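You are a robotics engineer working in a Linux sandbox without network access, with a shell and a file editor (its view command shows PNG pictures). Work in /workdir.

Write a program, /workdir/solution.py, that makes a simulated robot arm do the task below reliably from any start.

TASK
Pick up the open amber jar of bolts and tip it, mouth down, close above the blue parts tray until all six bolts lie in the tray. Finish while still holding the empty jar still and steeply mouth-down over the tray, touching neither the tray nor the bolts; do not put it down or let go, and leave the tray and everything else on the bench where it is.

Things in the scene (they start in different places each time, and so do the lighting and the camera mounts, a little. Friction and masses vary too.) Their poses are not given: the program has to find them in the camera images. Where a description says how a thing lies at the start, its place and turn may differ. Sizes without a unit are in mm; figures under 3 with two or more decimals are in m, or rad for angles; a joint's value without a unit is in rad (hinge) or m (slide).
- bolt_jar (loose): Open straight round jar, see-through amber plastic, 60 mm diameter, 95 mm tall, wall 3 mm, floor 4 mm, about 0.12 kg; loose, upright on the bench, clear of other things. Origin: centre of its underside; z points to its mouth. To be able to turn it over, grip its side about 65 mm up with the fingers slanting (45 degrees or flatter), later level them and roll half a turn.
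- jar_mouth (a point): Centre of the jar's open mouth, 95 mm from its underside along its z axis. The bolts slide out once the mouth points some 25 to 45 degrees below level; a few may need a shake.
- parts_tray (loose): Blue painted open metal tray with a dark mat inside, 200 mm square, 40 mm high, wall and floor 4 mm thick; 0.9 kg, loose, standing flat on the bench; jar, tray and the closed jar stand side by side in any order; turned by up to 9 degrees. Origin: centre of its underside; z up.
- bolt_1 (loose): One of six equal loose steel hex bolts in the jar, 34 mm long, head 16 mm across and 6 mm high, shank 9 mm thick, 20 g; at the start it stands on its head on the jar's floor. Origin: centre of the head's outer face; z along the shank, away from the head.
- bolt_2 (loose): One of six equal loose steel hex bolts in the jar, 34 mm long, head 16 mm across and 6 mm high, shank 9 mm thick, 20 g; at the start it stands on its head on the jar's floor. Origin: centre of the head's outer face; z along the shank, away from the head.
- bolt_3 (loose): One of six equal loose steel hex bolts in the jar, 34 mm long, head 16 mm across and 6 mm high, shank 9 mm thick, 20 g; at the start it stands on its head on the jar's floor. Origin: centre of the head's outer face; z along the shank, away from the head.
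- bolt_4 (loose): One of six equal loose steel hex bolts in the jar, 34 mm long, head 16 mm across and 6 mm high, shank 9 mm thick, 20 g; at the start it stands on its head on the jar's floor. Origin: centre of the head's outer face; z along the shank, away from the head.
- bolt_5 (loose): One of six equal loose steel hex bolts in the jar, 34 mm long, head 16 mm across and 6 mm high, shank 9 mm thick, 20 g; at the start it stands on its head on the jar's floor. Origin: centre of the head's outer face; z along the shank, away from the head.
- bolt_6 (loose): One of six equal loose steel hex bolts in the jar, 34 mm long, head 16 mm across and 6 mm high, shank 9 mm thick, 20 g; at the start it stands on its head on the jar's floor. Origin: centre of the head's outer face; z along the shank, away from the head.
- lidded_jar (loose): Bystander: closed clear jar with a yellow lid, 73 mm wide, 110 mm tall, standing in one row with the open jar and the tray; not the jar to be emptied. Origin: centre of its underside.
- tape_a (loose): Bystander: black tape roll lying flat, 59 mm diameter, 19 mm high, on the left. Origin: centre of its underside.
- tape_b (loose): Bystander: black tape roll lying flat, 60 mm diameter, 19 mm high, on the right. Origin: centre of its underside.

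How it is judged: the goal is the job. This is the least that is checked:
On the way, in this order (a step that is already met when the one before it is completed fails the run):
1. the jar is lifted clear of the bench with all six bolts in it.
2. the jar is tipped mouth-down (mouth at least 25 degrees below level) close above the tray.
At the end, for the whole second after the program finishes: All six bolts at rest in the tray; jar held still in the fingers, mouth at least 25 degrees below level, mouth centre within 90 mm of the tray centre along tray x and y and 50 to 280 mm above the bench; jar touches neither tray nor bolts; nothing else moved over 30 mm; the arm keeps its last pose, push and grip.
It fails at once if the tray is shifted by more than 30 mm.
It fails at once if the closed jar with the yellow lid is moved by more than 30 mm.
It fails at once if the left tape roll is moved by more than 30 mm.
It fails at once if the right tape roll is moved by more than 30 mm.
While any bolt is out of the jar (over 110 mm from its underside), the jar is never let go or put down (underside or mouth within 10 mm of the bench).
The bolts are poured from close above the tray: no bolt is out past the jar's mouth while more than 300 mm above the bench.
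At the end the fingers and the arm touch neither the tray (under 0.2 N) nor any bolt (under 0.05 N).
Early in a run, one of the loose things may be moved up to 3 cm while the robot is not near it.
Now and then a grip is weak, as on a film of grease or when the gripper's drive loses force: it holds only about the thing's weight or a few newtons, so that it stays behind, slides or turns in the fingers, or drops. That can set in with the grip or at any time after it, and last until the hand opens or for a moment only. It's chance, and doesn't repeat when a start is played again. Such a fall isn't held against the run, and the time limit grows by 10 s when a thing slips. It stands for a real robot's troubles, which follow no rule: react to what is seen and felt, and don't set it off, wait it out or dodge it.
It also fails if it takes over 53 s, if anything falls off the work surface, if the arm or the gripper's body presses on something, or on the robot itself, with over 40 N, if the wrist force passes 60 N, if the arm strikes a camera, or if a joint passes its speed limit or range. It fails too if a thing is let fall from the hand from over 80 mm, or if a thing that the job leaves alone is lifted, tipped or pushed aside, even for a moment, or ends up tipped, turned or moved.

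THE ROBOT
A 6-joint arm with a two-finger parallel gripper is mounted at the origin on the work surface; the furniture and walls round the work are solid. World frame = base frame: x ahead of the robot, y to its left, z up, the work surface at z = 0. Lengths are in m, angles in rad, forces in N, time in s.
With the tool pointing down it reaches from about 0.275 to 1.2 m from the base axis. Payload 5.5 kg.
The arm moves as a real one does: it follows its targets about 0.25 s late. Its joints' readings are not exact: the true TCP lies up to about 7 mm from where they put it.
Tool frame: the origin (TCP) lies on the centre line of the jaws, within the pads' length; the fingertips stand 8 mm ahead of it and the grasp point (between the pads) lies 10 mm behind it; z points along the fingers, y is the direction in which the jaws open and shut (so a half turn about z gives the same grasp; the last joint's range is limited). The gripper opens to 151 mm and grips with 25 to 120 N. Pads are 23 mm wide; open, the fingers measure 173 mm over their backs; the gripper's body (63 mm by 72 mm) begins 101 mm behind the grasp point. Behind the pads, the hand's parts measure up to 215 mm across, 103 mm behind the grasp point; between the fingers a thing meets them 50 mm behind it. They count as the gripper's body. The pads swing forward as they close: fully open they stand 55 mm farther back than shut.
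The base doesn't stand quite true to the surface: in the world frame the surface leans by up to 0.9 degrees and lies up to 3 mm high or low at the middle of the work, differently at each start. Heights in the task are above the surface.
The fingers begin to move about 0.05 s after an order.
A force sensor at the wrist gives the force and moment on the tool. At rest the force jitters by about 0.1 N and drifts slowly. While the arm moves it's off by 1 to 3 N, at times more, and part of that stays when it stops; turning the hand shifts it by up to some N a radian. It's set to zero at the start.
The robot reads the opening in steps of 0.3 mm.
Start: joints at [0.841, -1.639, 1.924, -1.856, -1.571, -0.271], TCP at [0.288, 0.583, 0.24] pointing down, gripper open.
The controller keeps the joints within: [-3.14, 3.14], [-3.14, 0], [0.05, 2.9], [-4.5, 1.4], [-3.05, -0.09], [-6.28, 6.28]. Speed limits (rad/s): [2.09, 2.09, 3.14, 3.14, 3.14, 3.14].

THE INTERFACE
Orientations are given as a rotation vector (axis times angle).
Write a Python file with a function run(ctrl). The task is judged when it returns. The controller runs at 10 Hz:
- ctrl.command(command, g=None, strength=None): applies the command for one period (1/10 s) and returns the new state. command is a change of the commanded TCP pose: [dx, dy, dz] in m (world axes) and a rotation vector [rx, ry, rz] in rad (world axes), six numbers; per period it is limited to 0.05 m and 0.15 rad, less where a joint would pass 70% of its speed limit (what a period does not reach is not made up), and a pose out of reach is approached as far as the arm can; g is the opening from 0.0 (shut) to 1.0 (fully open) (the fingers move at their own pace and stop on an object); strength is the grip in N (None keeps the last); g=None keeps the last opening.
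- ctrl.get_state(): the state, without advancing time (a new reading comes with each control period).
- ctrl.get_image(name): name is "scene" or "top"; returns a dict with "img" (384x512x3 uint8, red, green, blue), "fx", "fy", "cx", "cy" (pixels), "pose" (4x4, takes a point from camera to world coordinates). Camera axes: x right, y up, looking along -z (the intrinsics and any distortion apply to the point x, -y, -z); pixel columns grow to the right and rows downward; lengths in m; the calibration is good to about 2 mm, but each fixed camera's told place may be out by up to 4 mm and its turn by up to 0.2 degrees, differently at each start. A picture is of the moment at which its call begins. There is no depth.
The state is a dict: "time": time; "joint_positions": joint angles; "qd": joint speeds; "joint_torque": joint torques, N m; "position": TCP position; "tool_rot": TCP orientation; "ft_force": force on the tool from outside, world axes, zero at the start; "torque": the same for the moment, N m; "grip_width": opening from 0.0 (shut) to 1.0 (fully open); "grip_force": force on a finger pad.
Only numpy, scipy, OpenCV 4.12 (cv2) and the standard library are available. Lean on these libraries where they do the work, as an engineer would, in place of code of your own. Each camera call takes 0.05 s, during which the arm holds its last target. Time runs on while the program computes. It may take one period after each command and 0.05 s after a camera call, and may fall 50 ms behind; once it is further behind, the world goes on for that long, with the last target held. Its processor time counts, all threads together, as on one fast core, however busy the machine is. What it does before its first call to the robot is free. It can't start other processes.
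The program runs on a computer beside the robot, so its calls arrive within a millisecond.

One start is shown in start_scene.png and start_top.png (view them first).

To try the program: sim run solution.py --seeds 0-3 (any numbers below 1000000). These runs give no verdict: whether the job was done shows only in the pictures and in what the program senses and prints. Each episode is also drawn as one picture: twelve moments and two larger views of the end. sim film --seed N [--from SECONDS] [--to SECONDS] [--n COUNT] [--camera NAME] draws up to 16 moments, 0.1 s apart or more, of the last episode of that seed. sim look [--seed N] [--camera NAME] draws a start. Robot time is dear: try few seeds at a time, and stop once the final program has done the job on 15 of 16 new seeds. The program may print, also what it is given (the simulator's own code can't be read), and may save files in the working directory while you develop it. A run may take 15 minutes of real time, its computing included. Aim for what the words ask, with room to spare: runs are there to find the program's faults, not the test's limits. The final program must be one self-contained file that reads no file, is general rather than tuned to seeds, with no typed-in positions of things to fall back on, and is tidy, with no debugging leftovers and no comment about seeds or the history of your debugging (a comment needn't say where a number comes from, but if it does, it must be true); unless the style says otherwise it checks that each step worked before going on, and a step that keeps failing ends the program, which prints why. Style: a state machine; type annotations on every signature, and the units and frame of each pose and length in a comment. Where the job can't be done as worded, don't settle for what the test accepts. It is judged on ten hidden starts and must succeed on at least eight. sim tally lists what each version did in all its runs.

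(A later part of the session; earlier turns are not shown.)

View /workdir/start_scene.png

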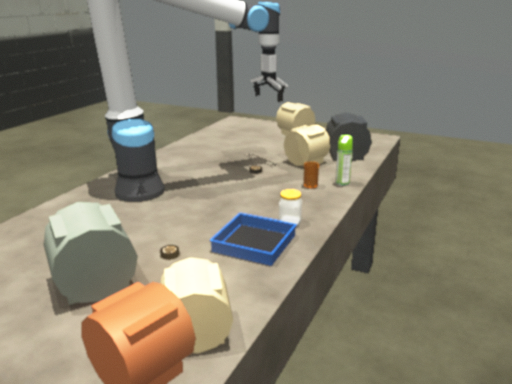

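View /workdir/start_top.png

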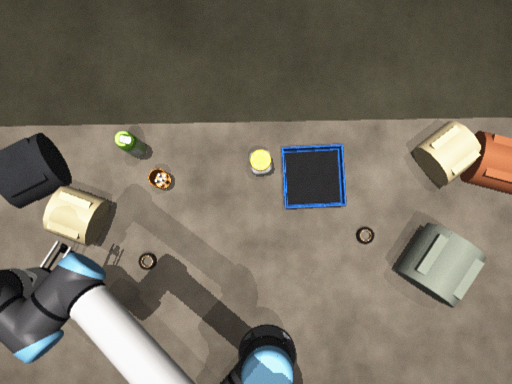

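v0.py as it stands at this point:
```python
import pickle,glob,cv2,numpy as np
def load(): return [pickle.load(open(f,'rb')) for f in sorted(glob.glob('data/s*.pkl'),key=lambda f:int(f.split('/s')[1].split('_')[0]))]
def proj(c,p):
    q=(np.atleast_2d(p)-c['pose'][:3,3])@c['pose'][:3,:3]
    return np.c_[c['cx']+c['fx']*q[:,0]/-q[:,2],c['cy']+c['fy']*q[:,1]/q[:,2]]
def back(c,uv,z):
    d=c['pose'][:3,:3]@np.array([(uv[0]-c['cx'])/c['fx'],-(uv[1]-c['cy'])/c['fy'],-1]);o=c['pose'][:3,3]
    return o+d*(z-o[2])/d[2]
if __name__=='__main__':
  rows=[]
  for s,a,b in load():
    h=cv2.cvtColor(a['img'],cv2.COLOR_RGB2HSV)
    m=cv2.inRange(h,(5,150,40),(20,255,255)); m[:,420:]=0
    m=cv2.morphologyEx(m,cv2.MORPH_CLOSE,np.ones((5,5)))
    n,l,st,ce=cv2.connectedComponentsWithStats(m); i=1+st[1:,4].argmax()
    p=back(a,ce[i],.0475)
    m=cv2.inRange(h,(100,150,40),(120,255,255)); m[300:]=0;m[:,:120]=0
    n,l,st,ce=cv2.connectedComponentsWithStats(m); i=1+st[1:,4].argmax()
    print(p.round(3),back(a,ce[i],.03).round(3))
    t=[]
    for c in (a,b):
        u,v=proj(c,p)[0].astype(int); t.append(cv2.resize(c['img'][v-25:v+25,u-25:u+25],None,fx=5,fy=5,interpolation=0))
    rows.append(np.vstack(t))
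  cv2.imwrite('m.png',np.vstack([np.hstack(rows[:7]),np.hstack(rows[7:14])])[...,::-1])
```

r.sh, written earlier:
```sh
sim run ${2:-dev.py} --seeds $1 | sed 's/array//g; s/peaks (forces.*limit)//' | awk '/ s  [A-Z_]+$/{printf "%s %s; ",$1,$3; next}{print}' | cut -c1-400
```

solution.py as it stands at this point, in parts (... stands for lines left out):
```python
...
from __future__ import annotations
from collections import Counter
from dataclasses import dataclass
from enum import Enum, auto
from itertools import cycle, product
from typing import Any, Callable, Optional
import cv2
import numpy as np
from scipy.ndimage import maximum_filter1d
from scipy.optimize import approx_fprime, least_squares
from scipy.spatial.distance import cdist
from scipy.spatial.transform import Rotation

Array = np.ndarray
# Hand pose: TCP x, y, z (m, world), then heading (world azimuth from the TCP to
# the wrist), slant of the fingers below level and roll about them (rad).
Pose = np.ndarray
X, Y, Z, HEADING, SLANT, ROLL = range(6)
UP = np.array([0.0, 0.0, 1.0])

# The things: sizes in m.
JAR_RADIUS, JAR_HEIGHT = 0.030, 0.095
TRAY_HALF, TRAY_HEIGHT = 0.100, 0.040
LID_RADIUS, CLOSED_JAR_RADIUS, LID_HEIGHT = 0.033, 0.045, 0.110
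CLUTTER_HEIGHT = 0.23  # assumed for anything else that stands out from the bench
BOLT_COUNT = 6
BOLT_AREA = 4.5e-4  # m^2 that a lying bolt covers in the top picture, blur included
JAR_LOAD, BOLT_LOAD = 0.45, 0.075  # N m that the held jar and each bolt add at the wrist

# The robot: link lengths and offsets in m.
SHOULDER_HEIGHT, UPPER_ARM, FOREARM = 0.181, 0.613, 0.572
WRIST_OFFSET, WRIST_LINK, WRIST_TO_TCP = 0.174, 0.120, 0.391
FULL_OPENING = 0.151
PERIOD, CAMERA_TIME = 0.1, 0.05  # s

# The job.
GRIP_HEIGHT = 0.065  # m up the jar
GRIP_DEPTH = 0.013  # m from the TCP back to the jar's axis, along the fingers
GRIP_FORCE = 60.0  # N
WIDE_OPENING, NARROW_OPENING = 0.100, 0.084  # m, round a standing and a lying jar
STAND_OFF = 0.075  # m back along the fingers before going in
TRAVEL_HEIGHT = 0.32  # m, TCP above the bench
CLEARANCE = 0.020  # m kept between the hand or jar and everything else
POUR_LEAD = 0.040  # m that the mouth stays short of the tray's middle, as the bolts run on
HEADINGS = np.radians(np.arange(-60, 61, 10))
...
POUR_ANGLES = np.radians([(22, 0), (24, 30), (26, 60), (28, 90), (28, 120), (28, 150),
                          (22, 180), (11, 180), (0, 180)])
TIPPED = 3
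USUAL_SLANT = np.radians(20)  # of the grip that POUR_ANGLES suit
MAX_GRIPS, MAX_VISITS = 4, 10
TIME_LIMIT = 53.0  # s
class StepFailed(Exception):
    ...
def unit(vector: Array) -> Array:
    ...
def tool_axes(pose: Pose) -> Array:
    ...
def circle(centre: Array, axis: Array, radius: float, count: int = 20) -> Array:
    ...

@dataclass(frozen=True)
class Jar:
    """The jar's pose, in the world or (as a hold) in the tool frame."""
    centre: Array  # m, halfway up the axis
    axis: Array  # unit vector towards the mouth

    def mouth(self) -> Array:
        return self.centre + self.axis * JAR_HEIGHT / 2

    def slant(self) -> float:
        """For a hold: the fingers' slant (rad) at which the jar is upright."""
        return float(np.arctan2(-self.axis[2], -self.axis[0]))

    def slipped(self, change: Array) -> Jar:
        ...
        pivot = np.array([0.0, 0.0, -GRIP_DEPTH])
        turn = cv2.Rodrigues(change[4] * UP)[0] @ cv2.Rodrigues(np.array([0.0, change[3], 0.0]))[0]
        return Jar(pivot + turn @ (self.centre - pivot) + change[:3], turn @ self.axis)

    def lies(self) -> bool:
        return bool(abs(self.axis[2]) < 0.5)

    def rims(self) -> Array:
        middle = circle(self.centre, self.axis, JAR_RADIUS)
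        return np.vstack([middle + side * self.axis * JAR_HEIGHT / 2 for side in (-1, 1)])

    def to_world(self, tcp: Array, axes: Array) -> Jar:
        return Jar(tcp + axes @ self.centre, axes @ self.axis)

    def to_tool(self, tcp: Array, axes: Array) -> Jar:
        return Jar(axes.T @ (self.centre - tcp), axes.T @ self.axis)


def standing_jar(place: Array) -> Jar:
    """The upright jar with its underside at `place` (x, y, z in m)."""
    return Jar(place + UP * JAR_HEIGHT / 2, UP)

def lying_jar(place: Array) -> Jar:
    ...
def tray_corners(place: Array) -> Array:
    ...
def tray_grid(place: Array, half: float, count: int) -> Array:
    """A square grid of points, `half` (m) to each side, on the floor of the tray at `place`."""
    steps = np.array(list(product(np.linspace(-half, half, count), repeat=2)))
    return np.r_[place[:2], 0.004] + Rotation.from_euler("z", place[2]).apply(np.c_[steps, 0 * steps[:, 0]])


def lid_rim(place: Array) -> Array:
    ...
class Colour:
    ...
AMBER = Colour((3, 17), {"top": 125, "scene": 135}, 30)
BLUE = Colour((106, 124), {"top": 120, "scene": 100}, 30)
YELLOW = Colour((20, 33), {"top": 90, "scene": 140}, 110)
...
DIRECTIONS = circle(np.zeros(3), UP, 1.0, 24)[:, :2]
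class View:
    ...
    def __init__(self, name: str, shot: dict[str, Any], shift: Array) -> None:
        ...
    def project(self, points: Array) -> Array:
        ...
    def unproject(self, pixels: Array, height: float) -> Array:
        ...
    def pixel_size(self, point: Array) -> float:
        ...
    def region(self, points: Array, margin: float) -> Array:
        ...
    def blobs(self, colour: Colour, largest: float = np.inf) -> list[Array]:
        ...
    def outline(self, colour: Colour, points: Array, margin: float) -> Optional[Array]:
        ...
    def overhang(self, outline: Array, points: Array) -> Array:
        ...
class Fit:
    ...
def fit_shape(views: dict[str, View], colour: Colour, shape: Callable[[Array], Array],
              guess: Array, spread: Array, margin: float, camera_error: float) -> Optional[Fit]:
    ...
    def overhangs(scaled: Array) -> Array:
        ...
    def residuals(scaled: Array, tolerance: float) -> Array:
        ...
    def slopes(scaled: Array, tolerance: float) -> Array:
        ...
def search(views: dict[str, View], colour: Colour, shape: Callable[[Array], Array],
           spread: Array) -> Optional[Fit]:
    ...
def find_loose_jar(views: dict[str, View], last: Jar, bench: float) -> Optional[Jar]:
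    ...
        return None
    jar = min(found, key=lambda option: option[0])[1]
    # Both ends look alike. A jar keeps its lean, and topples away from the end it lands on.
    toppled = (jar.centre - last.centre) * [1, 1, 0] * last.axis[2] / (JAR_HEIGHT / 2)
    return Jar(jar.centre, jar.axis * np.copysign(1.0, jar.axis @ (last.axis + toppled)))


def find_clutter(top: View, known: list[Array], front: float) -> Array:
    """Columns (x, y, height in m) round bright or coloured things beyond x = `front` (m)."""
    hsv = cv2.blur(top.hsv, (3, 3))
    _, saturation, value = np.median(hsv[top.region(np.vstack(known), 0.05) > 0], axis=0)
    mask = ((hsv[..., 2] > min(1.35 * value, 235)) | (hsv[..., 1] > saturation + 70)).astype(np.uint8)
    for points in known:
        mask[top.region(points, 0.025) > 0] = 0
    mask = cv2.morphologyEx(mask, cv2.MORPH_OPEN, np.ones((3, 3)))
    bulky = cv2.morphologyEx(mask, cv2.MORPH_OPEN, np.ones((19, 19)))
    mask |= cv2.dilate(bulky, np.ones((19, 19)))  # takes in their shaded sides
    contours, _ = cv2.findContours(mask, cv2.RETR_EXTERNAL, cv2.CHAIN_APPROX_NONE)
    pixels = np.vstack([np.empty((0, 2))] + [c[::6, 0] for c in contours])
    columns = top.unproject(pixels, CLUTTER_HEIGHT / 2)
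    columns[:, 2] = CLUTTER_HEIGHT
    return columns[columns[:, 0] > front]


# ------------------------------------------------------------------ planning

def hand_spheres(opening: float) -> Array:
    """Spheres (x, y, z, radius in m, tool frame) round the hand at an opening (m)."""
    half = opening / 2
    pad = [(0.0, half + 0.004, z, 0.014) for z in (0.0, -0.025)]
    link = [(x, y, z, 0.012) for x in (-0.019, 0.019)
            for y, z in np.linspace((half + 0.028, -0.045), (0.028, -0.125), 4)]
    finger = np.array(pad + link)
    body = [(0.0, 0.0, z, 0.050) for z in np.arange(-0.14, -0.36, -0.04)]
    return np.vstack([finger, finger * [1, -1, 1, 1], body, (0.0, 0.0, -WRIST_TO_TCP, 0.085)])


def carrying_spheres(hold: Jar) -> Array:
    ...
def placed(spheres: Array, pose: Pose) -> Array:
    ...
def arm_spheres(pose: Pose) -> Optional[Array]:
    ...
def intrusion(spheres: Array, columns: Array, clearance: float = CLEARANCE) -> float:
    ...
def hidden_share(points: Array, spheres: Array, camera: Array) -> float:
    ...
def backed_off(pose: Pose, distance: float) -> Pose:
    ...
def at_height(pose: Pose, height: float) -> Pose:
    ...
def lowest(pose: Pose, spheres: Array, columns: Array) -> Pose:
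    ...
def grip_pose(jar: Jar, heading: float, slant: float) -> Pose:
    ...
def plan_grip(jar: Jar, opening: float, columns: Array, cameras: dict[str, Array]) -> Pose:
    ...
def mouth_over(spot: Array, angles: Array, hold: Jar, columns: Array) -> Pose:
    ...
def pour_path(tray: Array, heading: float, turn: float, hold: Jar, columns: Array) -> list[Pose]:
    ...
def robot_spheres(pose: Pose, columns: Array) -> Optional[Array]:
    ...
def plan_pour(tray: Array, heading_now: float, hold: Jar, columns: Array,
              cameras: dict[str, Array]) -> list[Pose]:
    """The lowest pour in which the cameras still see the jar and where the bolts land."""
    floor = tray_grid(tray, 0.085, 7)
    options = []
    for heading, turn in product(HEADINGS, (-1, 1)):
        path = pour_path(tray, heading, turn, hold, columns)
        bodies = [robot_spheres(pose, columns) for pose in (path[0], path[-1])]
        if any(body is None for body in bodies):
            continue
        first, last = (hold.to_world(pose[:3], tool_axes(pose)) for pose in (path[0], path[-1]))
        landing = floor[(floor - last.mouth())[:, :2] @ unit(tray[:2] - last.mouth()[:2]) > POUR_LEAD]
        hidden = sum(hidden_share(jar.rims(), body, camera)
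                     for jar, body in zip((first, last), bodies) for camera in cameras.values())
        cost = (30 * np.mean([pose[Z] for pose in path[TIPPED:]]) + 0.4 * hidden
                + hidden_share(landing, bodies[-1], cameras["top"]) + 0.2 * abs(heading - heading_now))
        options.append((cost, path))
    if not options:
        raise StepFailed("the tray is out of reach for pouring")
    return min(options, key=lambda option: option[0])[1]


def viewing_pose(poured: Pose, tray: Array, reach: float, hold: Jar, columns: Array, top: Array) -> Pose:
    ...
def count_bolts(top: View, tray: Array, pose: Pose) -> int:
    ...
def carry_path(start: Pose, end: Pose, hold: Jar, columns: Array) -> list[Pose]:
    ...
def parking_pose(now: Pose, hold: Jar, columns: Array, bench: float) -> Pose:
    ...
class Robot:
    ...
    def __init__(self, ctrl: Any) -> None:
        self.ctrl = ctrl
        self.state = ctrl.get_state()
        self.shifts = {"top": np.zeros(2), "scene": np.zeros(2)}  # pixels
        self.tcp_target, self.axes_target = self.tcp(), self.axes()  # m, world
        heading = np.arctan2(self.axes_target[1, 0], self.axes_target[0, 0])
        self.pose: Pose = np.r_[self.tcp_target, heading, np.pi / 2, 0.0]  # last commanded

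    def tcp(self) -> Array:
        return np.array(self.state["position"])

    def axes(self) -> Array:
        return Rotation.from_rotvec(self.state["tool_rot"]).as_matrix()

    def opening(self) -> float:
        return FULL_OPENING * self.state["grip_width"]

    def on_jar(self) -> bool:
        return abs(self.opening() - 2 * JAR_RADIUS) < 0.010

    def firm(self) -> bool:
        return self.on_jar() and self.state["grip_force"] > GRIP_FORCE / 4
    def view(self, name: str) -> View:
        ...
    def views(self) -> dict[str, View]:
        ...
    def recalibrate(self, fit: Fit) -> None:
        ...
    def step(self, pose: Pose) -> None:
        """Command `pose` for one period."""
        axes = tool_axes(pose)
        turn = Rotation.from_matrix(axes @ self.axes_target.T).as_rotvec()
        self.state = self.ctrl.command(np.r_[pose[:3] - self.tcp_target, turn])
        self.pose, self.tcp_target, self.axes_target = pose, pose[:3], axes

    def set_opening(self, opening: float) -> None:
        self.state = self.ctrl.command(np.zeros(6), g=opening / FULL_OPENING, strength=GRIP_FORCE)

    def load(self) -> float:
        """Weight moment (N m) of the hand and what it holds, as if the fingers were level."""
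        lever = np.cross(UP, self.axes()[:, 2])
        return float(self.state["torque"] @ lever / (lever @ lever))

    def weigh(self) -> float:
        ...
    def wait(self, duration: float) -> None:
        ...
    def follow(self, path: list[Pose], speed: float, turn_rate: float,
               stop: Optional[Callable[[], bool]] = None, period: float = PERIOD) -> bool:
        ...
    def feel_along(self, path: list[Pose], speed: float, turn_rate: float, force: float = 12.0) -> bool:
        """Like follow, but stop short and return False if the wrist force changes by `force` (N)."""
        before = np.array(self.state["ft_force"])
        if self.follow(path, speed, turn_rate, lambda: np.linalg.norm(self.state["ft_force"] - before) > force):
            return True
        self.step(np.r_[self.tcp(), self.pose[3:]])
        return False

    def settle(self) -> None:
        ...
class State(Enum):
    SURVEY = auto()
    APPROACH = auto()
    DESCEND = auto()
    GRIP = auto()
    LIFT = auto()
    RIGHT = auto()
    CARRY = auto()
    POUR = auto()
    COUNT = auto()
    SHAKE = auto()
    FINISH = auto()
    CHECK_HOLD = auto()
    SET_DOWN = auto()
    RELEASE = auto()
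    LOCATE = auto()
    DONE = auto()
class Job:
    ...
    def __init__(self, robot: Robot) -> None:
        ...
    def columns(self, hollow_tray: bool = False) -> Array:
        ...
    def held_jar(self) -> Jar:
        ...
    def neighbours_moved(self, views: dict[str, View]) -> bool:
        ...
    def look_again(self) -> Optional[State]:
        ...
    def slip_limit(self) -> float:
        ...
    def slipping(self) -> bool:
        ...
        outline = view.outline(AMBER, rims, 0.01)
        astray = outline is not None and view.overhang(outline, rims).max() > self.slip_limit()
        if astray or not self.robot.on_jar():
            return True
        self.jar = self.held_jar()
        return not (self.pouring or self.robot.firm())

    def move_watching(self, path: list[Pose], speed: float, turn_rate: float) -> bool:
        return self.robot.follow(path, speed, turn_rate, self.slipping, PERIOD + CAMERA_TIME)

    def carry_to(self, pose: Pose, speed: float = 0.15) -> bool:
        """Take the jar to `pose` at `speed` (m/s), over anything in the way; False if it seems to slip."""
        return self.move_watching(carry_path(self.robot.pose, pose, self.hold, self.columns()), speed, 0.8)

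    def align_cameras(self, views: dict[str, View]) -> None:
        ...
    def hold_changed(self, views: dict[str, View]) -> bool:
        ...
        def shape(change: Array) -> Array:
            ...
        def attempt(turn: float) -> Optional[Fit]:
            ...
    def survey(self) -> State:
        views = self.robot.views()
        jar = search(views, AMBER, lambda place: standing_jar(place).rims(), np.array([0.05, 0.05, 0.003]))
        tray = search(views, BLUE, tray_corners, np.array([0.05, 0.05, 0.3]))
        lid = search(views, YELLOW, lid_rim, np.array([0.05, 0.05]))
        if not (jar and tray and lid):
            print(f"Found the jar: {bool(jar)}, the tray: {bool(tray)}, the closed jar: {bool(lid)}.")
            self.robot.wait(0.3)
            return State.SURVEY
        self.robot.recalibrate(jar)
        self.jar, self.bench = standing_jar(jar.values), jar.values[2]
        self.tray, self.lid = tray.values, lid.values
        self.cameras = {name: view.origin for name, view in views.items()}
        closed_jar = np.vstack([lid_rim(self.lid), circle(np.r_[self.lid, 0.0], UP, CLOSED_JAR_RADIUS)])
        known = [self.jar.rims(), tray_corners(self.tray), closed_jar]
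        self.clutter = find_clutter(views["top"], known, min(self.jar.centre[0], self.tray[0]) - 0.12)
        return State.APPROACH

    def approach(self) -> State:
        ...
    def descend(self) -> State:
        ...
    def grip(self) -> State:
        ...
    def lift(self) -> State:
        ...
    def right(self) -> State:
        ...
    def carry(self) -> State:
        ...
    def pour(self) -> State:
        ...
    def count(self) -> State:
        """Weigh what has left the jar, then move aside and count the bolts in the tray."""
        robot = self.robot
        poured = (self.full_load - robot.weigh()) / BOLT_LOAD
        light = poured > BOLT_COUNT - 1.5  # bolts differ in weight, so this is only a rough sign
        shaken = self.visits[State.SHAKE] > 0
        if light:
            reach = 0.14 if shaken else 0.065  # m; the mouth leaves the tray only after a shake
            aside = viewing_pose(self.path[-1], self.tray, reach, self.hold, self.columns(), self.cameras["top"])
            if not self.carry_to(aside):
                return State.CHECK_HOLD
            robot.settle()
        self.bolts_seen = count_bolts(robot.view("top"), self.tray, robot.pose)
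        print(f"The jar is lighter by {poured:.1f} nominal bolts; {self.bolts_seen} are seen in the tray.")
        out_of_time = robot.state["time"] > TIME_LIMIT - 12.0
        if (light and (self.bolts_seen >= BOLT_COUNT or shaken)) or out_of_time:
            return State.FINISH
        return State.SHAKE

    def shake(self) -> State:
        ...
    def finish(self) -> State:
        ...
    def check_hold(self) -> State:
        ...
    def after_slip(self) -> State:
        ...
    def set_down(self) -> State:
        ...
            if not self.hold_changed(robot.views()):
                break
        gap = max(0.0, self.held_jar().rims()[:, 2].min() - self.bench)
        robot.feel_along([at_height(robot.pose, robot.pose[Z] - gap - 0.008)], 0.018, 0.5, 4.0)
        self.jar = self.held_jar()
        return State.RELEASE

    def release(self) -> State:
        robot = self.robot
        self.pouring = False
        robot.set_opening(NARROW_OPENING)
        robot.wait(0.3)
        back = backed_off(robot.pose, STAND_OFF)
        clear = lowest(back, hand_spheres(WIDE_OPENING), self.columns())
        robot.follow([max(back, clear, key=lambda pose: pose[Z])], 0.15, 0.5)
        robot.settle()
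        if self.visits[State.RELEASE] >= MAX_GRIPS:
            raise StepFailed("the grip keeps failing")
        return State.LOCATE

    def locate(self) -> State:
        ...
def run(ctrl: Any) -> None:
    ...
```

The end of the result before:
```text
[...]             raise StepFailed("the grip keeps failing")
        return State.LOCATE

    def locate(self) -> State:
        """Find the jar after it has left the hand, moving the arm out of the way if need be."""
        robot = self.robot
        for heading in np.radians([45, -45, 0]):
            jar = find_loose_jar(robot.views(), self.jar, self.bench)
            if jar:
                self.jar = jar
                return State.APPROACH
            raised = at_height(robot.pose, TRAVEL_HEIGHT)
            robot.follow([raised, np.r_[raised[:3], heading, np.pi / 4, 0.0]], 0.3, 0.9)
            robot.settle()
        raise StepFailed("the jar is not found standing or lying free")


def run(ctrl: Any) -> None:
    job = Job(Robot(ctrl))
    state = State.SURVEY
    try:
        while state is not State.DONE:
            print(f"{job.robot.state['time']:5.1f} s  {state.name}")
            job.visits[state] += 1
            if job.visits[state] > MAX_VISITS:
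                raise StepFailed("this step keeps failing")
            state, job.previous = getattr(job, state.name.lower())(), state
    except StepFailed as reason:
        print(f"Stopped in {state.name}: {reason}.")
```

```bash
cd /workdir; python3 - <<'E'
s=open('solution.py').read()
def rep(a,b):
    global s
    assert a in s,a
    s=s.replace(a,b,1)
def cut(a,b,new):
    global s
    i=s.index(a); j=s.index(b,i); s=s[:i]+new+s[j:]
cut("def find_clutter","# ------------------------------------------------------------------ planning",'''def find_clutter(top: View, known: list[Array], front: float) -> Array:
    """Columns (x, y, height in m, world) round everything but the `known` shapes.

    Black patches are taken for tape rolls. Bright or coloured ones are taken for
    tall things if they lie beyond x = `front` (m), where the robot ends.
    """
    hsv = cv2.blur(top.hsv, (3, 3))
    _, saturation, value = np.median(hsv[top.region(np.vstack(known), 0.05) > 0], axis=0)
    unknown = ~np.any([top.region(points, 0.025) for points in known], axis=0)

    def columns(mask: Array, height: float) -> Array:
        contours, _ = cv2.findContours(mask, cv2.RETR_EXTERNAL, cv2.CHAIN_APPROX_NONE)
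        pixels = np.vstack([np.empty((0, 2))] + [contour[::6, 0] for contour in contours])
        return top.unproject(pixels, height / 2) * [1, 1, 2]

    tall = unknown & ((hsv[..., 2] > min(1.35 * value, 235)) | (hsv[..., 1] > saturation + 70))
    tall = cv2.morphologyEx(tall.astype(np.uint8), cv2.MORPH_OPEN, np.ones((3, 3)))
    bulky = cv2.morphologyEx(tall, cv2.MORPH_OPEN, np.ones((19, 19)))
    tall = columns(tall | cv2.dilate(bulky, np.ones((19, 19))), CLUTTER_HEIGHT)  # with their shaded sides
    black = (unknown & (hsv[..., 2] < 0.3 * value)).astype(np.uint8)
    low = columns(cv2.morphologyEx(black, cv2.MORPH_CLOSE, np.ones((5, 5))), TAPE_HEIGHT)
    near = cdist(low, np.vstack(known)).min(axis=1) < 0.3
    return np.vstack([tall[tall[:, 0] > front], low[near]])


''')
rep("min(self.jar.centre[0], self.tray[0]) - 0.12)","self.robot.tcp()[0] + 0.08)")
rep("CLUTTER_HEIGHT = 0.23","TAPE_HEIGHT = 0.019\nCLUTTER_HEIGHT = 0.23")
rep("X, Y, Z, HEADING, SLANT, ROLL = range(6)","Z, HEADING, SLANT, ROLL = range(2, 6)")
rep('''    return np.r_[place[:2], 0.004] + Rotation.from_euler("z", place[2]).apply(np.c_[steps, 0 * steps[:, 0]])''','''    turned = Rotation.from_euler("z", place[2]).apply(np.c_[steps, np.zeros(len(steps))])
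    return np.r_[place[:2], 0.004] + turned''')
open('solution.py','w').write(s)
E
cat > t3.py <<'E'
from v0 import *
import solution as S,io,contextlib,time
np.set_printoptions(precision=3,suppress=True,linewidth=200)
D=load()
class C:
    def __init__(s,d): s.d=d
    def get_state(s): return s.d[0]
    def get_image(s,n): return s.d[1 if n=='top' else 2]
ims=[];J=[]
for d in D:
    j=S.Job(S.Robot(C(d))); assert j.survey()==S.State.APPROACH; J.append(j)
    im=d[1]['img'].copy()
    for u,c in zip(proj(d[1],j.clutter*[1,1,.5]),j.clutter): cv2.circle(im,tuple(u.astype(int)),1,(255,0,0) if c[2]>.1 else (0,255,255))
    ims.append(im[70:300])
cv2.imwrite('m.png',np.vstack([np.hstack(ims[i:i+3]) for i in range(0,12,3)])[...,::-1])
print([len(j.clutter) for j in J])
rng=np.random.default_rng(0); n=0;st=[]
while n<150:
    j=J[rng.integers(len(J))]
    P=np.c_[rng.uniform(.46,.70,3),rng.uniform(-.32,.37,3)]; P[1]=[rng.uniform(.47,.68),rng.uniform(-.31,.33)]
    dt=lambda p:np.linalg.norm(np.maximum(abs(p-P[1])-.11,0))
    if dt(P[0])<.05 or dt(P[2])<.06 or np.linalg.norm(P[0]-P[2])<.14 or min(abs(P[a,1]-P[b,1]) for a,b in((0,1),(1,2),(0,2)))<.1: continue
    tall=j.clutter[j.clutter[:,2]>.1]
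    if np.linalg.norm(tall[:,:2]-P[0],axis=1).min()<.09 or min(dt(t[:2]) for t in tall)<.02: continue
    n+=1; j.jar=S.standing_jar(np.r_[P[0],0]); j.tray=np.r_[P[1],rng.uniform(-.15,.15)]; j.lid=P[2]
    try:
        g=S.plan_grip(j.jar,.1,j.columns(True),j.cameras); h=j.jar.to_tool(g[:3],S.tool_axes(g))
        tight=max(S.intrusion(S.placed(S.hand_spheres(.1),S.backed_off(g,b)),j.columns(True)) for b in(0,.04,.075))
        p=S.plan_pour(j.tray,g[3],h,j.columns(),j.cameras); c=S.carry_path(S.at_height(g,g[2]+.025),p[0],h,j.columns())
        bad=sum(S.arm_spheres(q) is None for q in c+p)
        r=[np.degrees(g[4]),tight,max(q[2] for q in c),max(q[2] for q in p[4:]),bad]; st.append(r)
        if r[0]>25 or r[1]>.003 or r[2]>.2 or r[3]>.13 or bad: print(P.ravel(),np.array(r),np.degrees([g[3],p[0][3]]))
    except S.StepFailed as e: print(P.ravel(),e)
E
OMP_NUM_THREADS=1 python3 t3.py
```

View /workdir/m.png

```text
[108, 99, 109, 111, 119, 94, 119, 103, 105, 105, 117, 88, 122, 102]
[ 0.532 -0.234  0.599 -0.064  0.467  0.127] [30.    -0.006  0.119  0.173  0.   ] [60. 60.]
[ 0.542  0.084  0.485 -0.299  0.657 -0.143] [20.    -0.026  0.121  0.196  0.   ] [40. 40.]
[ 0.681 -0.258  0.511 -0.121  0.655  0.215] [20.    -0.003  0.121  0.149  0.   ] [30. 40.]
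[ 0.621 -0.213  0.564  0.048  0.68   0.262] [20.    -0.026  0.121  0.199  0.   ] [40. 50.]
[ 0.539  0.34   0.532 -0.116  0.587  0.193] [40.     0.042  0.186  0.183  0.   ] [10. 40.]
[ 0.604  0.223  0.51  -0.253  0.699 -0.134] [20.    -0.026  0.121  0.163  0.   ] [-40.  50.]
[ 0.495 -0.239  0.557  0.001  0.649  0.221] [20.    -0.013  0.121  0.186  0.   ] [40. 50.]
[ 0.529  0.364  0.596  0.174  0.644 -0.318] [30.    -0.006  0.119  0.173  0.   ] [-60. -60.]
[ 0.57   0.248  0.492 -0.249  0.693  0.125] [20.    -0.026  0.129  0.133  0.   ] [20. 40.]
[ 0.497 -0.15   0.55   0.017  0.692  0.262] [30.     0.001  0.119  0.173  0.   ] [ 40. -50.]
[ 0.472 -0.233  0.486  0.085  0.591  0.327] [20.    -0.026  0.121  0.16   0.   ] [40. 40.]
[ 0.465 -0.241  0.516  0.051  0.647  0.221] [20.    -0.026  0.121  0.18   0.   ] [40. 60.]
[ 0.518  0.138  0.515  0.301  0.53  -0.013] [40.    -0.002  0.117  0.183  0.   ] [ 50. -30.]
[ 0.534 -0.281  0.584 -0.083  0.682  0.287] [20.    -0.002  0.121  0.149  0.   ] [-10.  50.]
[ 0.484 -0.275  0.47  -0.108  0.499  0.194] [30.     0.     0.119  0.173  0.   ] [30. 50.]
[ 0.567  0.236  0.577 -0.255  0.692  0.048] [20.    -0.026  0.131  0.139  0.   ] [-20.  40.]
[ 0.528  0.342  0.611  0.165  0.611 -0.178] [30.    -0.006  0.119  0.173  0.   ] [-60. -60.]
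[ 0.593 -0.205  0.481  0.019  0.657  0.266] [20.    -0.015  0.121  0.213  0.   ] [40. 60.]
[ 0.556 -0.315  0.674  0.154  0.567 -0.172] [30.    -0.024  0.189  0.173  0.   ] [-20. -10.]
[ 0.555  0.311  0.532  0.146  0.681 -0.08 ] [30.     0.     0.119  0.173  0.   ] [-40. -20.]
[ 0.592 -0.236  0.665 -0.063  0.641  0.204] [30.    -0.006  0.119  0.173  0.   ] [60. 60.]
[ 0.613  0.335  0.51  -0.16   0.585  0.162] [40.     0.027  0.187  0.183  0.   ] [-50.  40.]
[ 0.623  0.192  0.61   0.028  0.611 -0.315] [20.     0.003  0.121  0.11   0.   ] [-30.  50.]
[ 0.643 -0.211  0.528  0.063  0.69   0.235] [20.    -0.026  0.121  0.196  0.   ] [40. 50.]
[ 0.555  0.34   0.643 -0.11   0.666  0.146] [40.    -0.02   0.186  0.183  0.   ] [-50.  60.]
```

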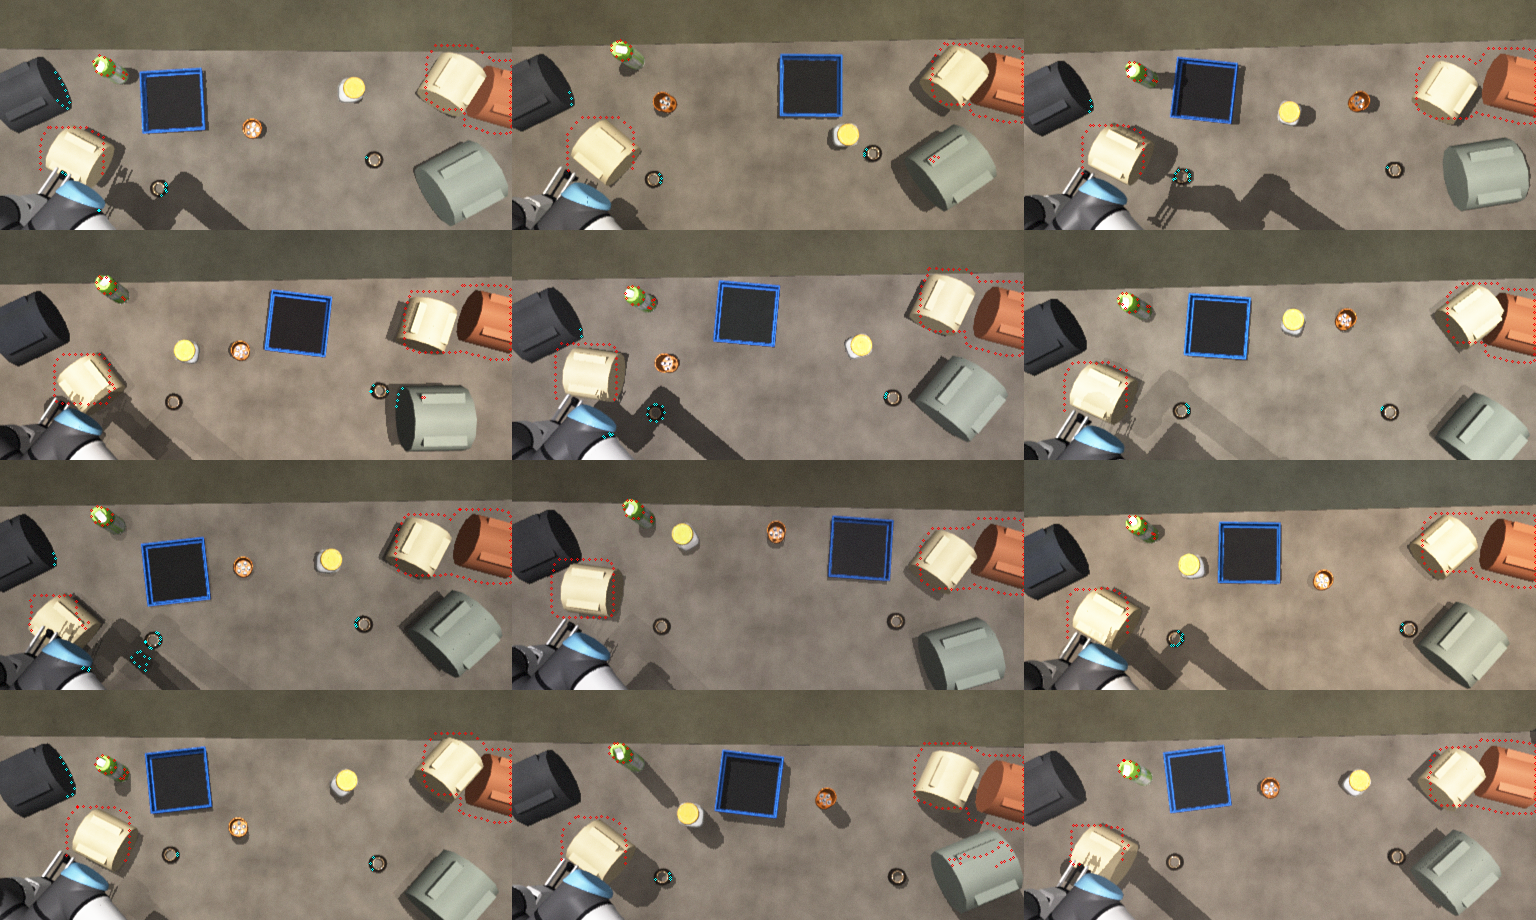

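```bash
cd /workdir; python3 - <<'E'
s=open('solution.py').read()
s=s.replace("(hsv[..., 2] < 0.3 * value)","(top.hsv[..., 2] < 0.4 * value)").replace("cost = (30 * np.mean","cost = (50 * np.mean")
open('solution.py','w').write(s)
E
sed -i 's/n<150/n<1/' t3.py; OMP_NUM_THREADS=1 python3 t3.py; awk 'length>110{print FILENAME": "FNR": "length}' solution.py; sed -n 335,560p solution.py
```

View /workdir/m.png

```text
[133, 110, 125, 144, 221, 100, 187, 134, 113, 115, 124, 112, 128, 118]
[ 0.532 -0.234  0.599 -0.064  0.467  0.127] [30.    -0.006  0.119  0.173  0.   ] [60. 60.]
solution.py: 644: 112
solution.py: 934: 113
# ------------------------------------------------------------------ planning

def hand_spheres(opening: float) -> Array:
    """Spheres (x, y, z, radius in m, tool frame) round the hand at an opening (m)."""
    half = opening / 2
    pad = [(0.0, half + 0.004, z, 0.014) for z in (0.0, -0.025)]
    link = [(x, y, z, 0.012) for x in (-0.019, 0.019)
            for y, z in np.linspace((half + 0.028, -0.045), (0.028, -0.125), 4)]
    finger = np.array(pad + link)
    body = [(0.0, 0.0, z, 0.050) for z in np.arange(-0.14, -0.36, -0.04)]
    return np.vstack([finger, finger * [1, -1, 1, 1], body, (0.0, 0.0, -WRIST_TO_TCP, 0.085)])


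def carrying_spheres(hold: Jar) -> Array:
    """Spheres (m, tool frame) round the hand and the jar in it."""
    rims = hold.rims()[::2]
    return np.vstack([hand_spheres(2 * JAR_RADIUS), np.c_[rims, np.zeros(len(rims))]])


def placed(spheres: Array, pose: Pose) -> Array:
    """Tool-frame spheres in the world (m)."""
    return np.c_[pose[:3] + spheres[:, :3] @ tool_axes(pose).T, spheres[:, 3]]


def arm_spheres(pose: Pose) -> Optional[Array]:
    """Spheres (x, y, z, radius in m, world) along the arm; None if it reaches `pose` badly."""
    ahead = tool_axes(pose)[:, 2]
    wrist = pose[:3] - WRIST_TO_TCP * ahead
    base = np.arctan2(wrist[1], wrist[0]) - np.arcsin(min(1.0, WRIST_OFFSET / np.hypot(*wrist[:2])))
    side = np.array([-np.sin(base), np.cos(base), 0.0])
    bend = np.cross(ahead, side)
    knuckle = wrist - WRIST_LINK * unit(bend)
    shoulder = SHOULDER_HEIGHT * UP
    span = knuckle - WRIST_OFFSET * side - shoulder
    length = np.linalg.norm(span)
    if np.linalg.norm(bend) < 0.45 or not 0.4 < length < UPPER_ARM + FOREARM - 0.04:
        return None
    along = (length ** 2 + UPPER_ARM ** 2 - FOREARM ** 2) / (2 * length)
    rise = np.sqrt(UPPER_ARM ** 2 - along ** 2)
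    elbow = shoulder + along * unit(span) + rise * np.cross(unit(span), side)
    chain = np.array([shoulder + WRIST_OFFSET * side, elbow + WRIST_OFFSET * side, elbow + 0.04 * side,
                      shoulder + span + 0.02 * side, knuckle + 0.02 * side, wrist])
    return np.c_[np.linspace(chain[:-1], chain[1:], 8).reshape(-1, 3),
                 np.tile([0.07, 0.08, 0.06, 0.06, 0.06], 8)]


def intrusion(spheres: Array, columns: Array, clearance: float = CLEARANCE) -> float:
    """How far (m) world spheres must rise to be `clearance` (m) from the bench and the columns."""
    reach = spheres[:, 3:] + clearance
    overlap = reach ** 2 - cdist(spheres[:, :2], columns[:, :2], "sqeuclidean")
    lowest = np.where(overlap > 0, columns[:, 2] + np.sqrt(np.abs(overlap)), reach)
    return float((lowest.max(1) - spheres[:, 2]).max())


def hidden_share(points: Array, spheres: Array, camera: Array) -> float:
    """Share of the world points that world spheres hide from a camera's place (m)."""
    ranges = np.linalg.norm(points - camera, axis=1, keepdims=True)
    centres = spheres[:, :3] - camera
    along = (points - camera) / ranges @ centres.T
    crossed = (centres ** 2).sum(1) - along ** 2 < spheres[:, 3] ** 2
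    return float((crossed & (along < ranges)).any(1).mean())


def backed_off(pose: Pose, distance: float) -> Pose:
    """The pose moved back along the fingers by `distance` (m)."""
    return np.r_[pose[:3] - distance * tool_axes(pose)[:, 2], pose[3:]]


def at_height(pose: Pose, height: float) -> Pose:
    return np.r_[pose[:2], height, pose[3:]]


def lowest(pose: Pose, spheres: Array, columns: Array) -> Pose:
    """The pose moved up or down until the tool-frame spheres are just clear."""
    return at_height(pose, pose[Z] + intrusion(placed(spheres, pose), columns))


def grip_pose(jar: Jar, heading: float, slant: float) -> Pose:
    """The hand round a standing jar at GRIP_HEIGHT, or its fingertips round a lying jar's middle."""
    if jar.lies():
        return np.r_[jar.centre - 0.003 * UP, heading, slant, 0.0]
    pose = np.r_[jar.centre + (GRIP_HEIGHT - JAR_HEIGHT / 2) * UP, heading, slant, 0.0]
    return backed_off(pose, -GRIP_DEPTH)


def plan_grip(jar: Jar, opening: float, columns: Array, cameras: dict[str, Array]) -> Pose:
    """A clear grip, as flat as may be, from which the cameras still see the jar."""
    hand = hand_spheres(opening)
    from_above = [(np.arctan2(-jar.axis[1], -jar.axis[0]), np.pi / 2)]
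    options = []
    for heading, slant in from_above if jar.lies() else product(HEADINGS, np.radians([20, 30, 40])):
        grip = grip_pose(jar, heading, slant)
        way = [backed_off(grip, share * STAND_OFF) for share in (0.0, 0.5, 1.0)]
        arms = [arm_spheres(pose) for pose in (*way, at_height(way[-1], TRAVEL_HEIGHT))]
        if any(arm is None for arm in arms):
            continue
        bodies = [np.vstack([placed(hand, pose), arm]) for pose, arm in zip(way, arms)]
        tight = max(0.0, intrusion(np.vstack(bodies), columns))
        if tight == 0.0 or intrusion(np.vstack(bodies), columns, 0.003) < 0.0:
            hidden = sum(hidden_share(jar.rims(), bodies[-1], camera) for camera in cameras.values())
            options.append((300 * tight + hidden + 6 * slant + 0.3 * abs(heading), grip))
    if not options:
        raise StepFailed("there is no clear way to the jar")
    return min(options, key=lambda option: option[0])[1]


def mouth_over(spot: Array, angles: Array, hold: Jar, columns: Array) -> Pose:
    """Lowest clear pose with the given hand angles that has the mouth above `spot` (x, y in m)."""
    pose = np.r_[np.zeros(3), angles]
    pose[:2] = spot - (tool_axes(pose) @ hold.mouth())[:2]
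    return lowest(pose, carrying_spheres(hold), columns)


def pour_path(tray: Array, heading: float, turn: float, hold: Jar, columns: Array) -> list[Pose]:
    """Poses from upright to mouth-down, rolling the way of `turn` (+1 or -1)."""
    slants, rolls = POUR_ANGLES.T
    slants = np.clip(slants + np.cos(rolls) * (hold.slant() - USUAL_SLANT), -0.2, np.pi / 2)
    angles = np.c_[np.full(len(rolls), heading), slants, turn * rolls]
    leaving = tool_axes(np.r_[np.zeros(3), angles[TIPPED + 2]]) @ hold.axis
    spot = tray[:2] - POUR_LEAD * unit(leaving[:2])
    return [mouth_over(spot, row, hold, columns) for row in angles]


def robot_spheres(pose: Pose, columns: Array) -> Optional[Array]:
    """World spheres (m) round the arm and the gripping hand; None if the arm can't be there."""
    arm = arm_spheres(pose)
    if arm is None or intrusion(arm, columns) > 0:
        return None
    return np.vstack([placed(hand_spheres(2 * JAR_RADIUS), pose), arm])


def plan_pour(tray: Array, heading_now: float, hold: Jar, columns: Array,
              cameras: dict[str, Array]) -> list[Pose]:
    """The lowest pour in which the cameras still see the jar and where the bolts land."""
    floor = tray_grid(tray, 0.085, 7)
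    options = []
    for heading, turn in product(HEADINGS, (-1, 1)):
        path = pour_path(tray, heading, turn, hold, columns)
        bodies = [robot_spheres(pose, columns) for pose in (path[0], path[-1])]
        if any(body is None for body in bodies):
            continue
        first, last = (hold.to_world(pose[:3], tool_axes(pose)) for pose in (path[0], path[-1]))
        landing = floor[(floor - last.mouth())[:, :2] @ unit(tray[:2] - last.mouth()[:2]) > POUR_LEAD]
        hidden = sum(hidden_share(jar.rims(), body, camera)
                     for jar, body in zip((first, last), bodies) for camera in cameras.values())
        cost = (50 * np.mean([pose[Z] for pose in path[TIPPED:]]) + 0.4 * hidden
                + hidden_share(landing, bodies[-1], cameras["top"]) + 0.2 * abs(heading - heading_now))
        options.append((cost, path))
    if not options:
        raise StepFailed("the tray is out of reach for pouring")
    return min(options, key=lambda option: option[0])[1]


def viewing_pose(poured: Pose, tray: Array, reach: float, hold: Jar, columns: Array, top: Array) -> Pose:
    """A mouth-down pose, up to `reach` (m) off the tray's middle, that uncovers the tray's floor."""
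    floor = tray_grid(tray, 0.085, 7)
    run_on = unit(tray[:2] - hold.to_world(poured[:3], tool_axes(poured)).mouth()[:2])
    landing = floor[(floor[:, :2] - tray[:2]) @ run_on > -0.02]
    options = [(np.inf, poured)]
    for spot, swing in product(tray_grid(tray, reach, 3), np.radians([-20, 0, 20])):
        pose = mouth_over(spot[:2], poured[3:] + [swing, 0.0, 0.0], hold, columns)
        pose[Z] += 0.01
        body = robot_spheres(pose, columns)
        if body is not None:
            body = np.vstack([body, (*hold.to_world(pose[:3], tool_axes(pose)).centre, 0.04)])
            hidden = hidden_share(floor, body, top) + 2 * hidden_share(landing, body, top)
            options.append((hidden + np.linalg.norm(pose[:3] - poured[:3]) + 0.1 * abs(swing), pose))
    return min(options, key=lambda option: option[0])[1]


def count_bolts(top: View, tray: Array, pose: Pose) -> int:
    """Bolts seen on the tray's floor, by area, where the robot at `pose` does not hide it."""
    near = top.region(tray_corners(tray), 0.01)
    walls = [blob for blob in top.blobs(BLUE) if near[blob[:, 1], blob[:, 0]].mean() > 200]
    if not walls:
        return 0
    floor = cv2.fillConvexPoly(np.zeros_like(near), cv2.convexHull(np.vstack(walls)), 255)
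    floor = cv2.erode(floor, np.ones((3, 3)))
    hand, arm = placed(hand_spheres(2 * JAR_RADIUS), pose), arm_spheres(pose)
    robot = hand if arm is None else np.vstack([hand, arm])
    for pixel, sphere in zip(top.project(robot[:, :3]), robot):
        radius = (sphere[3] + 0.008) / top.pixel_size(sphere[:3])
        cv2.circle(floor, np.round(pixel).astype(int), round(radius), 0, -1)
    if not floor.any():
        return 0
    red = top.rgb[..., 0]
    steel = (floor > 0) & (red > np.median(red[floor > 0]) + 35) & (top.hsv[..., 1] < 80)
    areas = cv2.connectedComponentsWithStats(steel.astype(np.uint8))[2][1:, cv2.CC_STAT_AREA]
    shares = areas * top.pixel_size(np.r_[tray[:2], 0.0]) ** 2 / BOLT_AREA
    return int(np.floor(shares + 0.55).sum())


def carry_path(start: Pose, end: Pose, hold: Jar, columns: Array) -> list[Pose]:
    """A low path that rises, in steps short enough to follow smoothly, over what is in the way."""
    hand = carrying_spheres(hold)
    poses = np.linspace(start, end, 25)
    for pose in poses[1:-1]:
        arm = arm_spheres(pose)
        body = placed(hand, pose) if arm is None else np.vstack([placed(hand, pose), arm])
        pose[Z] += intrusion(body, columns)
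    needed = maximum_filter1d(poses[:, Z], 5, mode="nearest")
    index = np.arange(len(poses))
    poses[:, Z] = (needed - 0.006 * np.abs(index[:, None] - index)).max(1)
    return [*poses, end]


def parking_pose(now: Pose, hold: Jar, columns: Array, bench: float) -> Pose:
    """Nearest pose with the held jar standing on a free part of the bench (its height in m)."""
    upright = np.r_[now[:4], np.clip(hold.slant(), 0.2, np.pi / 2), 0.0]
    jar = hold.to_world(upright[:3], tool_axes(upright))
    upright[Z] += bench - jar.rims()[:, 2].min()
    hand = hand_spheres(NARROW_OPENING)
    shifts = np.array(list(product(np.arange(-8, 3), np.arange(-8, 9)))) * 0.03
    for shift in shifts[np.argsort(np.linalg.norm(shifts, axis=1))]:
        pose = upright + np.r_[shift, np.zeros(4)]
        room = cdist([jar.centre[:2] + shift], columns[:, :2]).min() - JAR_RADIUS
        arm = arm_spheres(pose) if room > 0.03 else None
        if arm is not None and intrusion(np.vstack([placed(hand, pose), arm]), columns, 0.003) < 0.0:
            return pose
    raise StepFailed("there is no free place to set the jar down")


# --------------------------------------------------------------------- robot

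class Robot:
    """Smooth Cartesian moves, the gripper and the cameras."""
```

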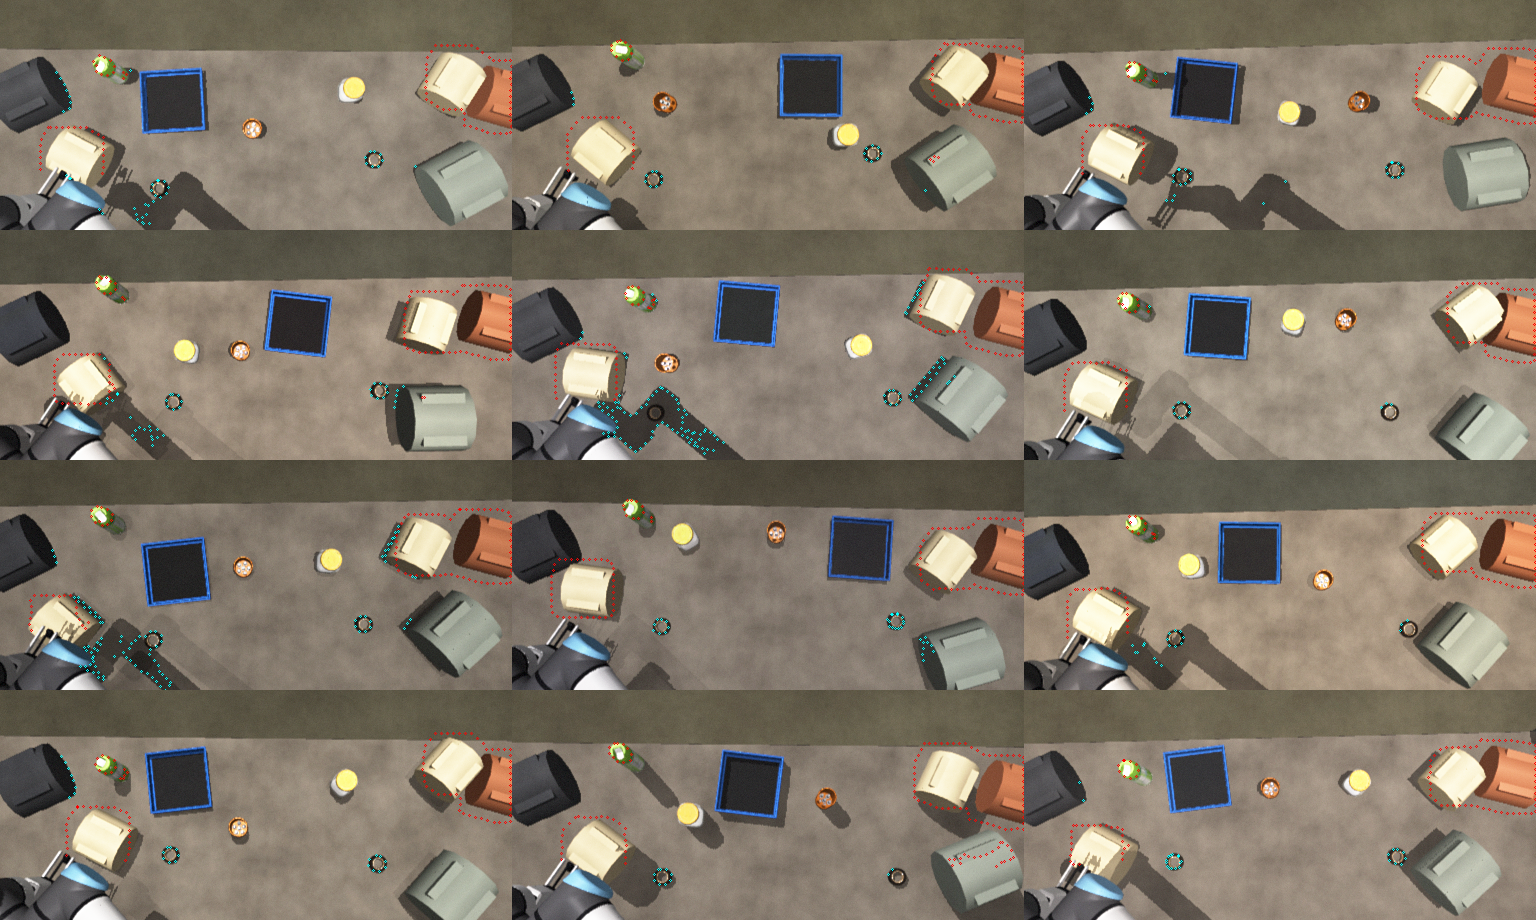

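```bash
cd /workdir; python3 - <<'E'
s=open('solution.py').read()
def rep(a,b):
    global s
    assert a in s,a
    s=s.replace(a,b,1)
rep("    lowest = np.where(overlap","    needed = np.where(overlap"); rep("(lowest.max(1)","(needed.max(1)")
rep('''        if self.follow(path, speed, turn_rate, lambda: np.linalg.norm(self.state["ft_force"] - before) > force):
''','''
        def pushed() -> bool:
            return bool(np.linalg.norm(self.state["ft_force"] - before) > force)

        if self.follow(path, speed, turn_rate, pushed):
''')
rep('''            aside = viewing_pose(self.path[-1], self.tray, reach, self.hold, self.columns(), self.cameras["top"])''','''            aside = viewing_pose(self.path[-1], self.tray, reach, self.hold, self.columns(),
                                 self.cameras["top"])''')
rep('''def at_height(pose: Pose, height: float) -> Pose:
''','''def at_height(pose: Pose, height: float) -> Pose:
    """The pose with its TCP at world z = `height` (m)."""
''')
rep('''    def mouth(self) -> Array:
''','''    def mouth(self) -> Array:
        """Centre of the mouth (m, the jar's own frame of reference)."""
'''.replace("the jar's own frame of reference","in the frame of `centre`"))
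rep('''    def rims(self) -> Array:
''','''    def rims(self) -> Array:
        """Points round both ends (m, in the frame of `centre`)."""
''')
rep('''    def to_world(self, tcp: Array, axes: Array) -> Jar:
''','''    def to_world(self, tcp: Array, axes: Array) -> Jar:
        """From the tool frame, given the TCP (m, world) and the tool's axes."""
''')
rep('''    def to_tool(self, tcp: Array, axes: Array) -> Jar:
''','''    def to_tool(self, tcp: Array, axes: Array) -> Jar:
        """From the world, given the TCP (m, world) and the tool's axes."""
''')
rep('''    def tcp(self) -> Array:
''','''    def tcp(self) -> Array:
        """Measured TCP position (m, world)."""
''')
rep('''    def axes(self) -> Array:
''','''    def axes(self) -> Array:
        """Measured rotation from the tool frame to the world."""
''')
rep('''    def opening(self) -> float:
''','''    def opening(self) -> float:
        """Measured gap between the pads (m)."""
''')
rep('''    def set_opening(self, opening: float) -> None:
''','''    def set_opening(self, opening: float) -> None:
        """Order a gap between the pads (m); takes one period."""
''')
rep('''    def move_watching(self, path: list[Pose], speed: float, turn_rate: float) -> bool:
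''','''    def move_watching(self, path: list[Pose], speed: float, turn_rate: float) -> bool:
        """Follow the path at `speed` (m/s) and `turn_rate` (rad/s); False if the jar seems to slip."""
''')
rep('''    def release(self) -> State:
''','''    def release(self) -> State:
        """Open the hand and back away."""
''')
rep("# The job.\n","# The job. A column is an obstacle's x, y and top height (m, world).\n")
open('solution.py','w').write(s)
E
python3 -c "import solution"; sh r.sh 200-203 solution.py
```

```text
seed 200: ran (22.09 s, 0.14 s of it while the program computed)
  : {'wrist_N': 7.05, 'joint_speed': 0.3}
  printed:
0.0 SURVEY; 0.0 APPROACH; 3.5 DESCEND; 5.3 GRIP; 8.2 LIFT; 9.5 CARRY; 11.5 POUR; 17.6 COUNT;     The jar is lighter by 6.1 nominal bolts; 6 are seen in the tray.
19.2 FINISH;     Done: the mouth points 70 degrees down.
seed 201: ran (20.96 s, 0.11 s of it while the program computed)
  : {'wrist_N': 5.0, 'joint_speed': 0.31}
  printed:
0.0 SURVEY; 0.0 APPROACH; 2.5 DESCEND; 4.3 GRIP; 7.3 LIFT; 8.6 CARRY; 10.7 POUR; 16.8 COUNT;     The jar is lighter by 6.0 nominal bolts; 6 are seen in the tray.
18.2 FINISH;     Done: the mouth points 70 degrees down.
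seed 202: ran (32.04 s, 0.24 s of it while the program computed)
  : {'wrist_N': 4.66, 'joint_speed': 0.31}
  printed:
0.0 SURVEY; 0.0 APPROACH; 2.5 DESCEND; 4.3 GRIP;     The fingers have no firm hold of the jar.
7.3 RELEASE; 9.0 LOCATE; 9.0 APPROACH; 9.3 DESCEND; 10.0 GRIP; 13.0 LIFT; 14.3 CARRY; 16.7 POUR; 22.8 COUNT;     The jar is lighter by 5.7 nominal bolts; 5 are seen in the tray.
24.3 SHAKE; 27.1 COUNT;     The jar is lighter by 5.7 nominal bolts; 5 are seen in the tray.
29.0 FINISH;     Stopped in FINISH: only 5 bolts can be made out in the tray.
seed 203: ran (24.33 s, 0.13 s of it while the program computed)
  : {'wrist_N': 4.26, 'joint_speed': 0.31}
  printed:
0.0 SURVEY; 0.0 APPROACH; 2.8 DESCEND; 4.5 GRIP; 7.5 LIFT; 8.8 CARRY; 11.8 POUR; 17.9 COUNT;     The jar is lighter by 6.0 nominal bolts; 6 are seen in the tray.
20.7 FINISH;     Done: the mouth points 70 degrees down.
seed 200 drawn, picture: /workdir/pics/film_37_200.png
seed 201 drawn, picture: /workdir/pics/film_37_201.png
seed 202 drawn, picture: /workdir/pics/film_37_202.png
seed 203 drawn, picture: /workdir/pics/film_37_203.png
4 run
```

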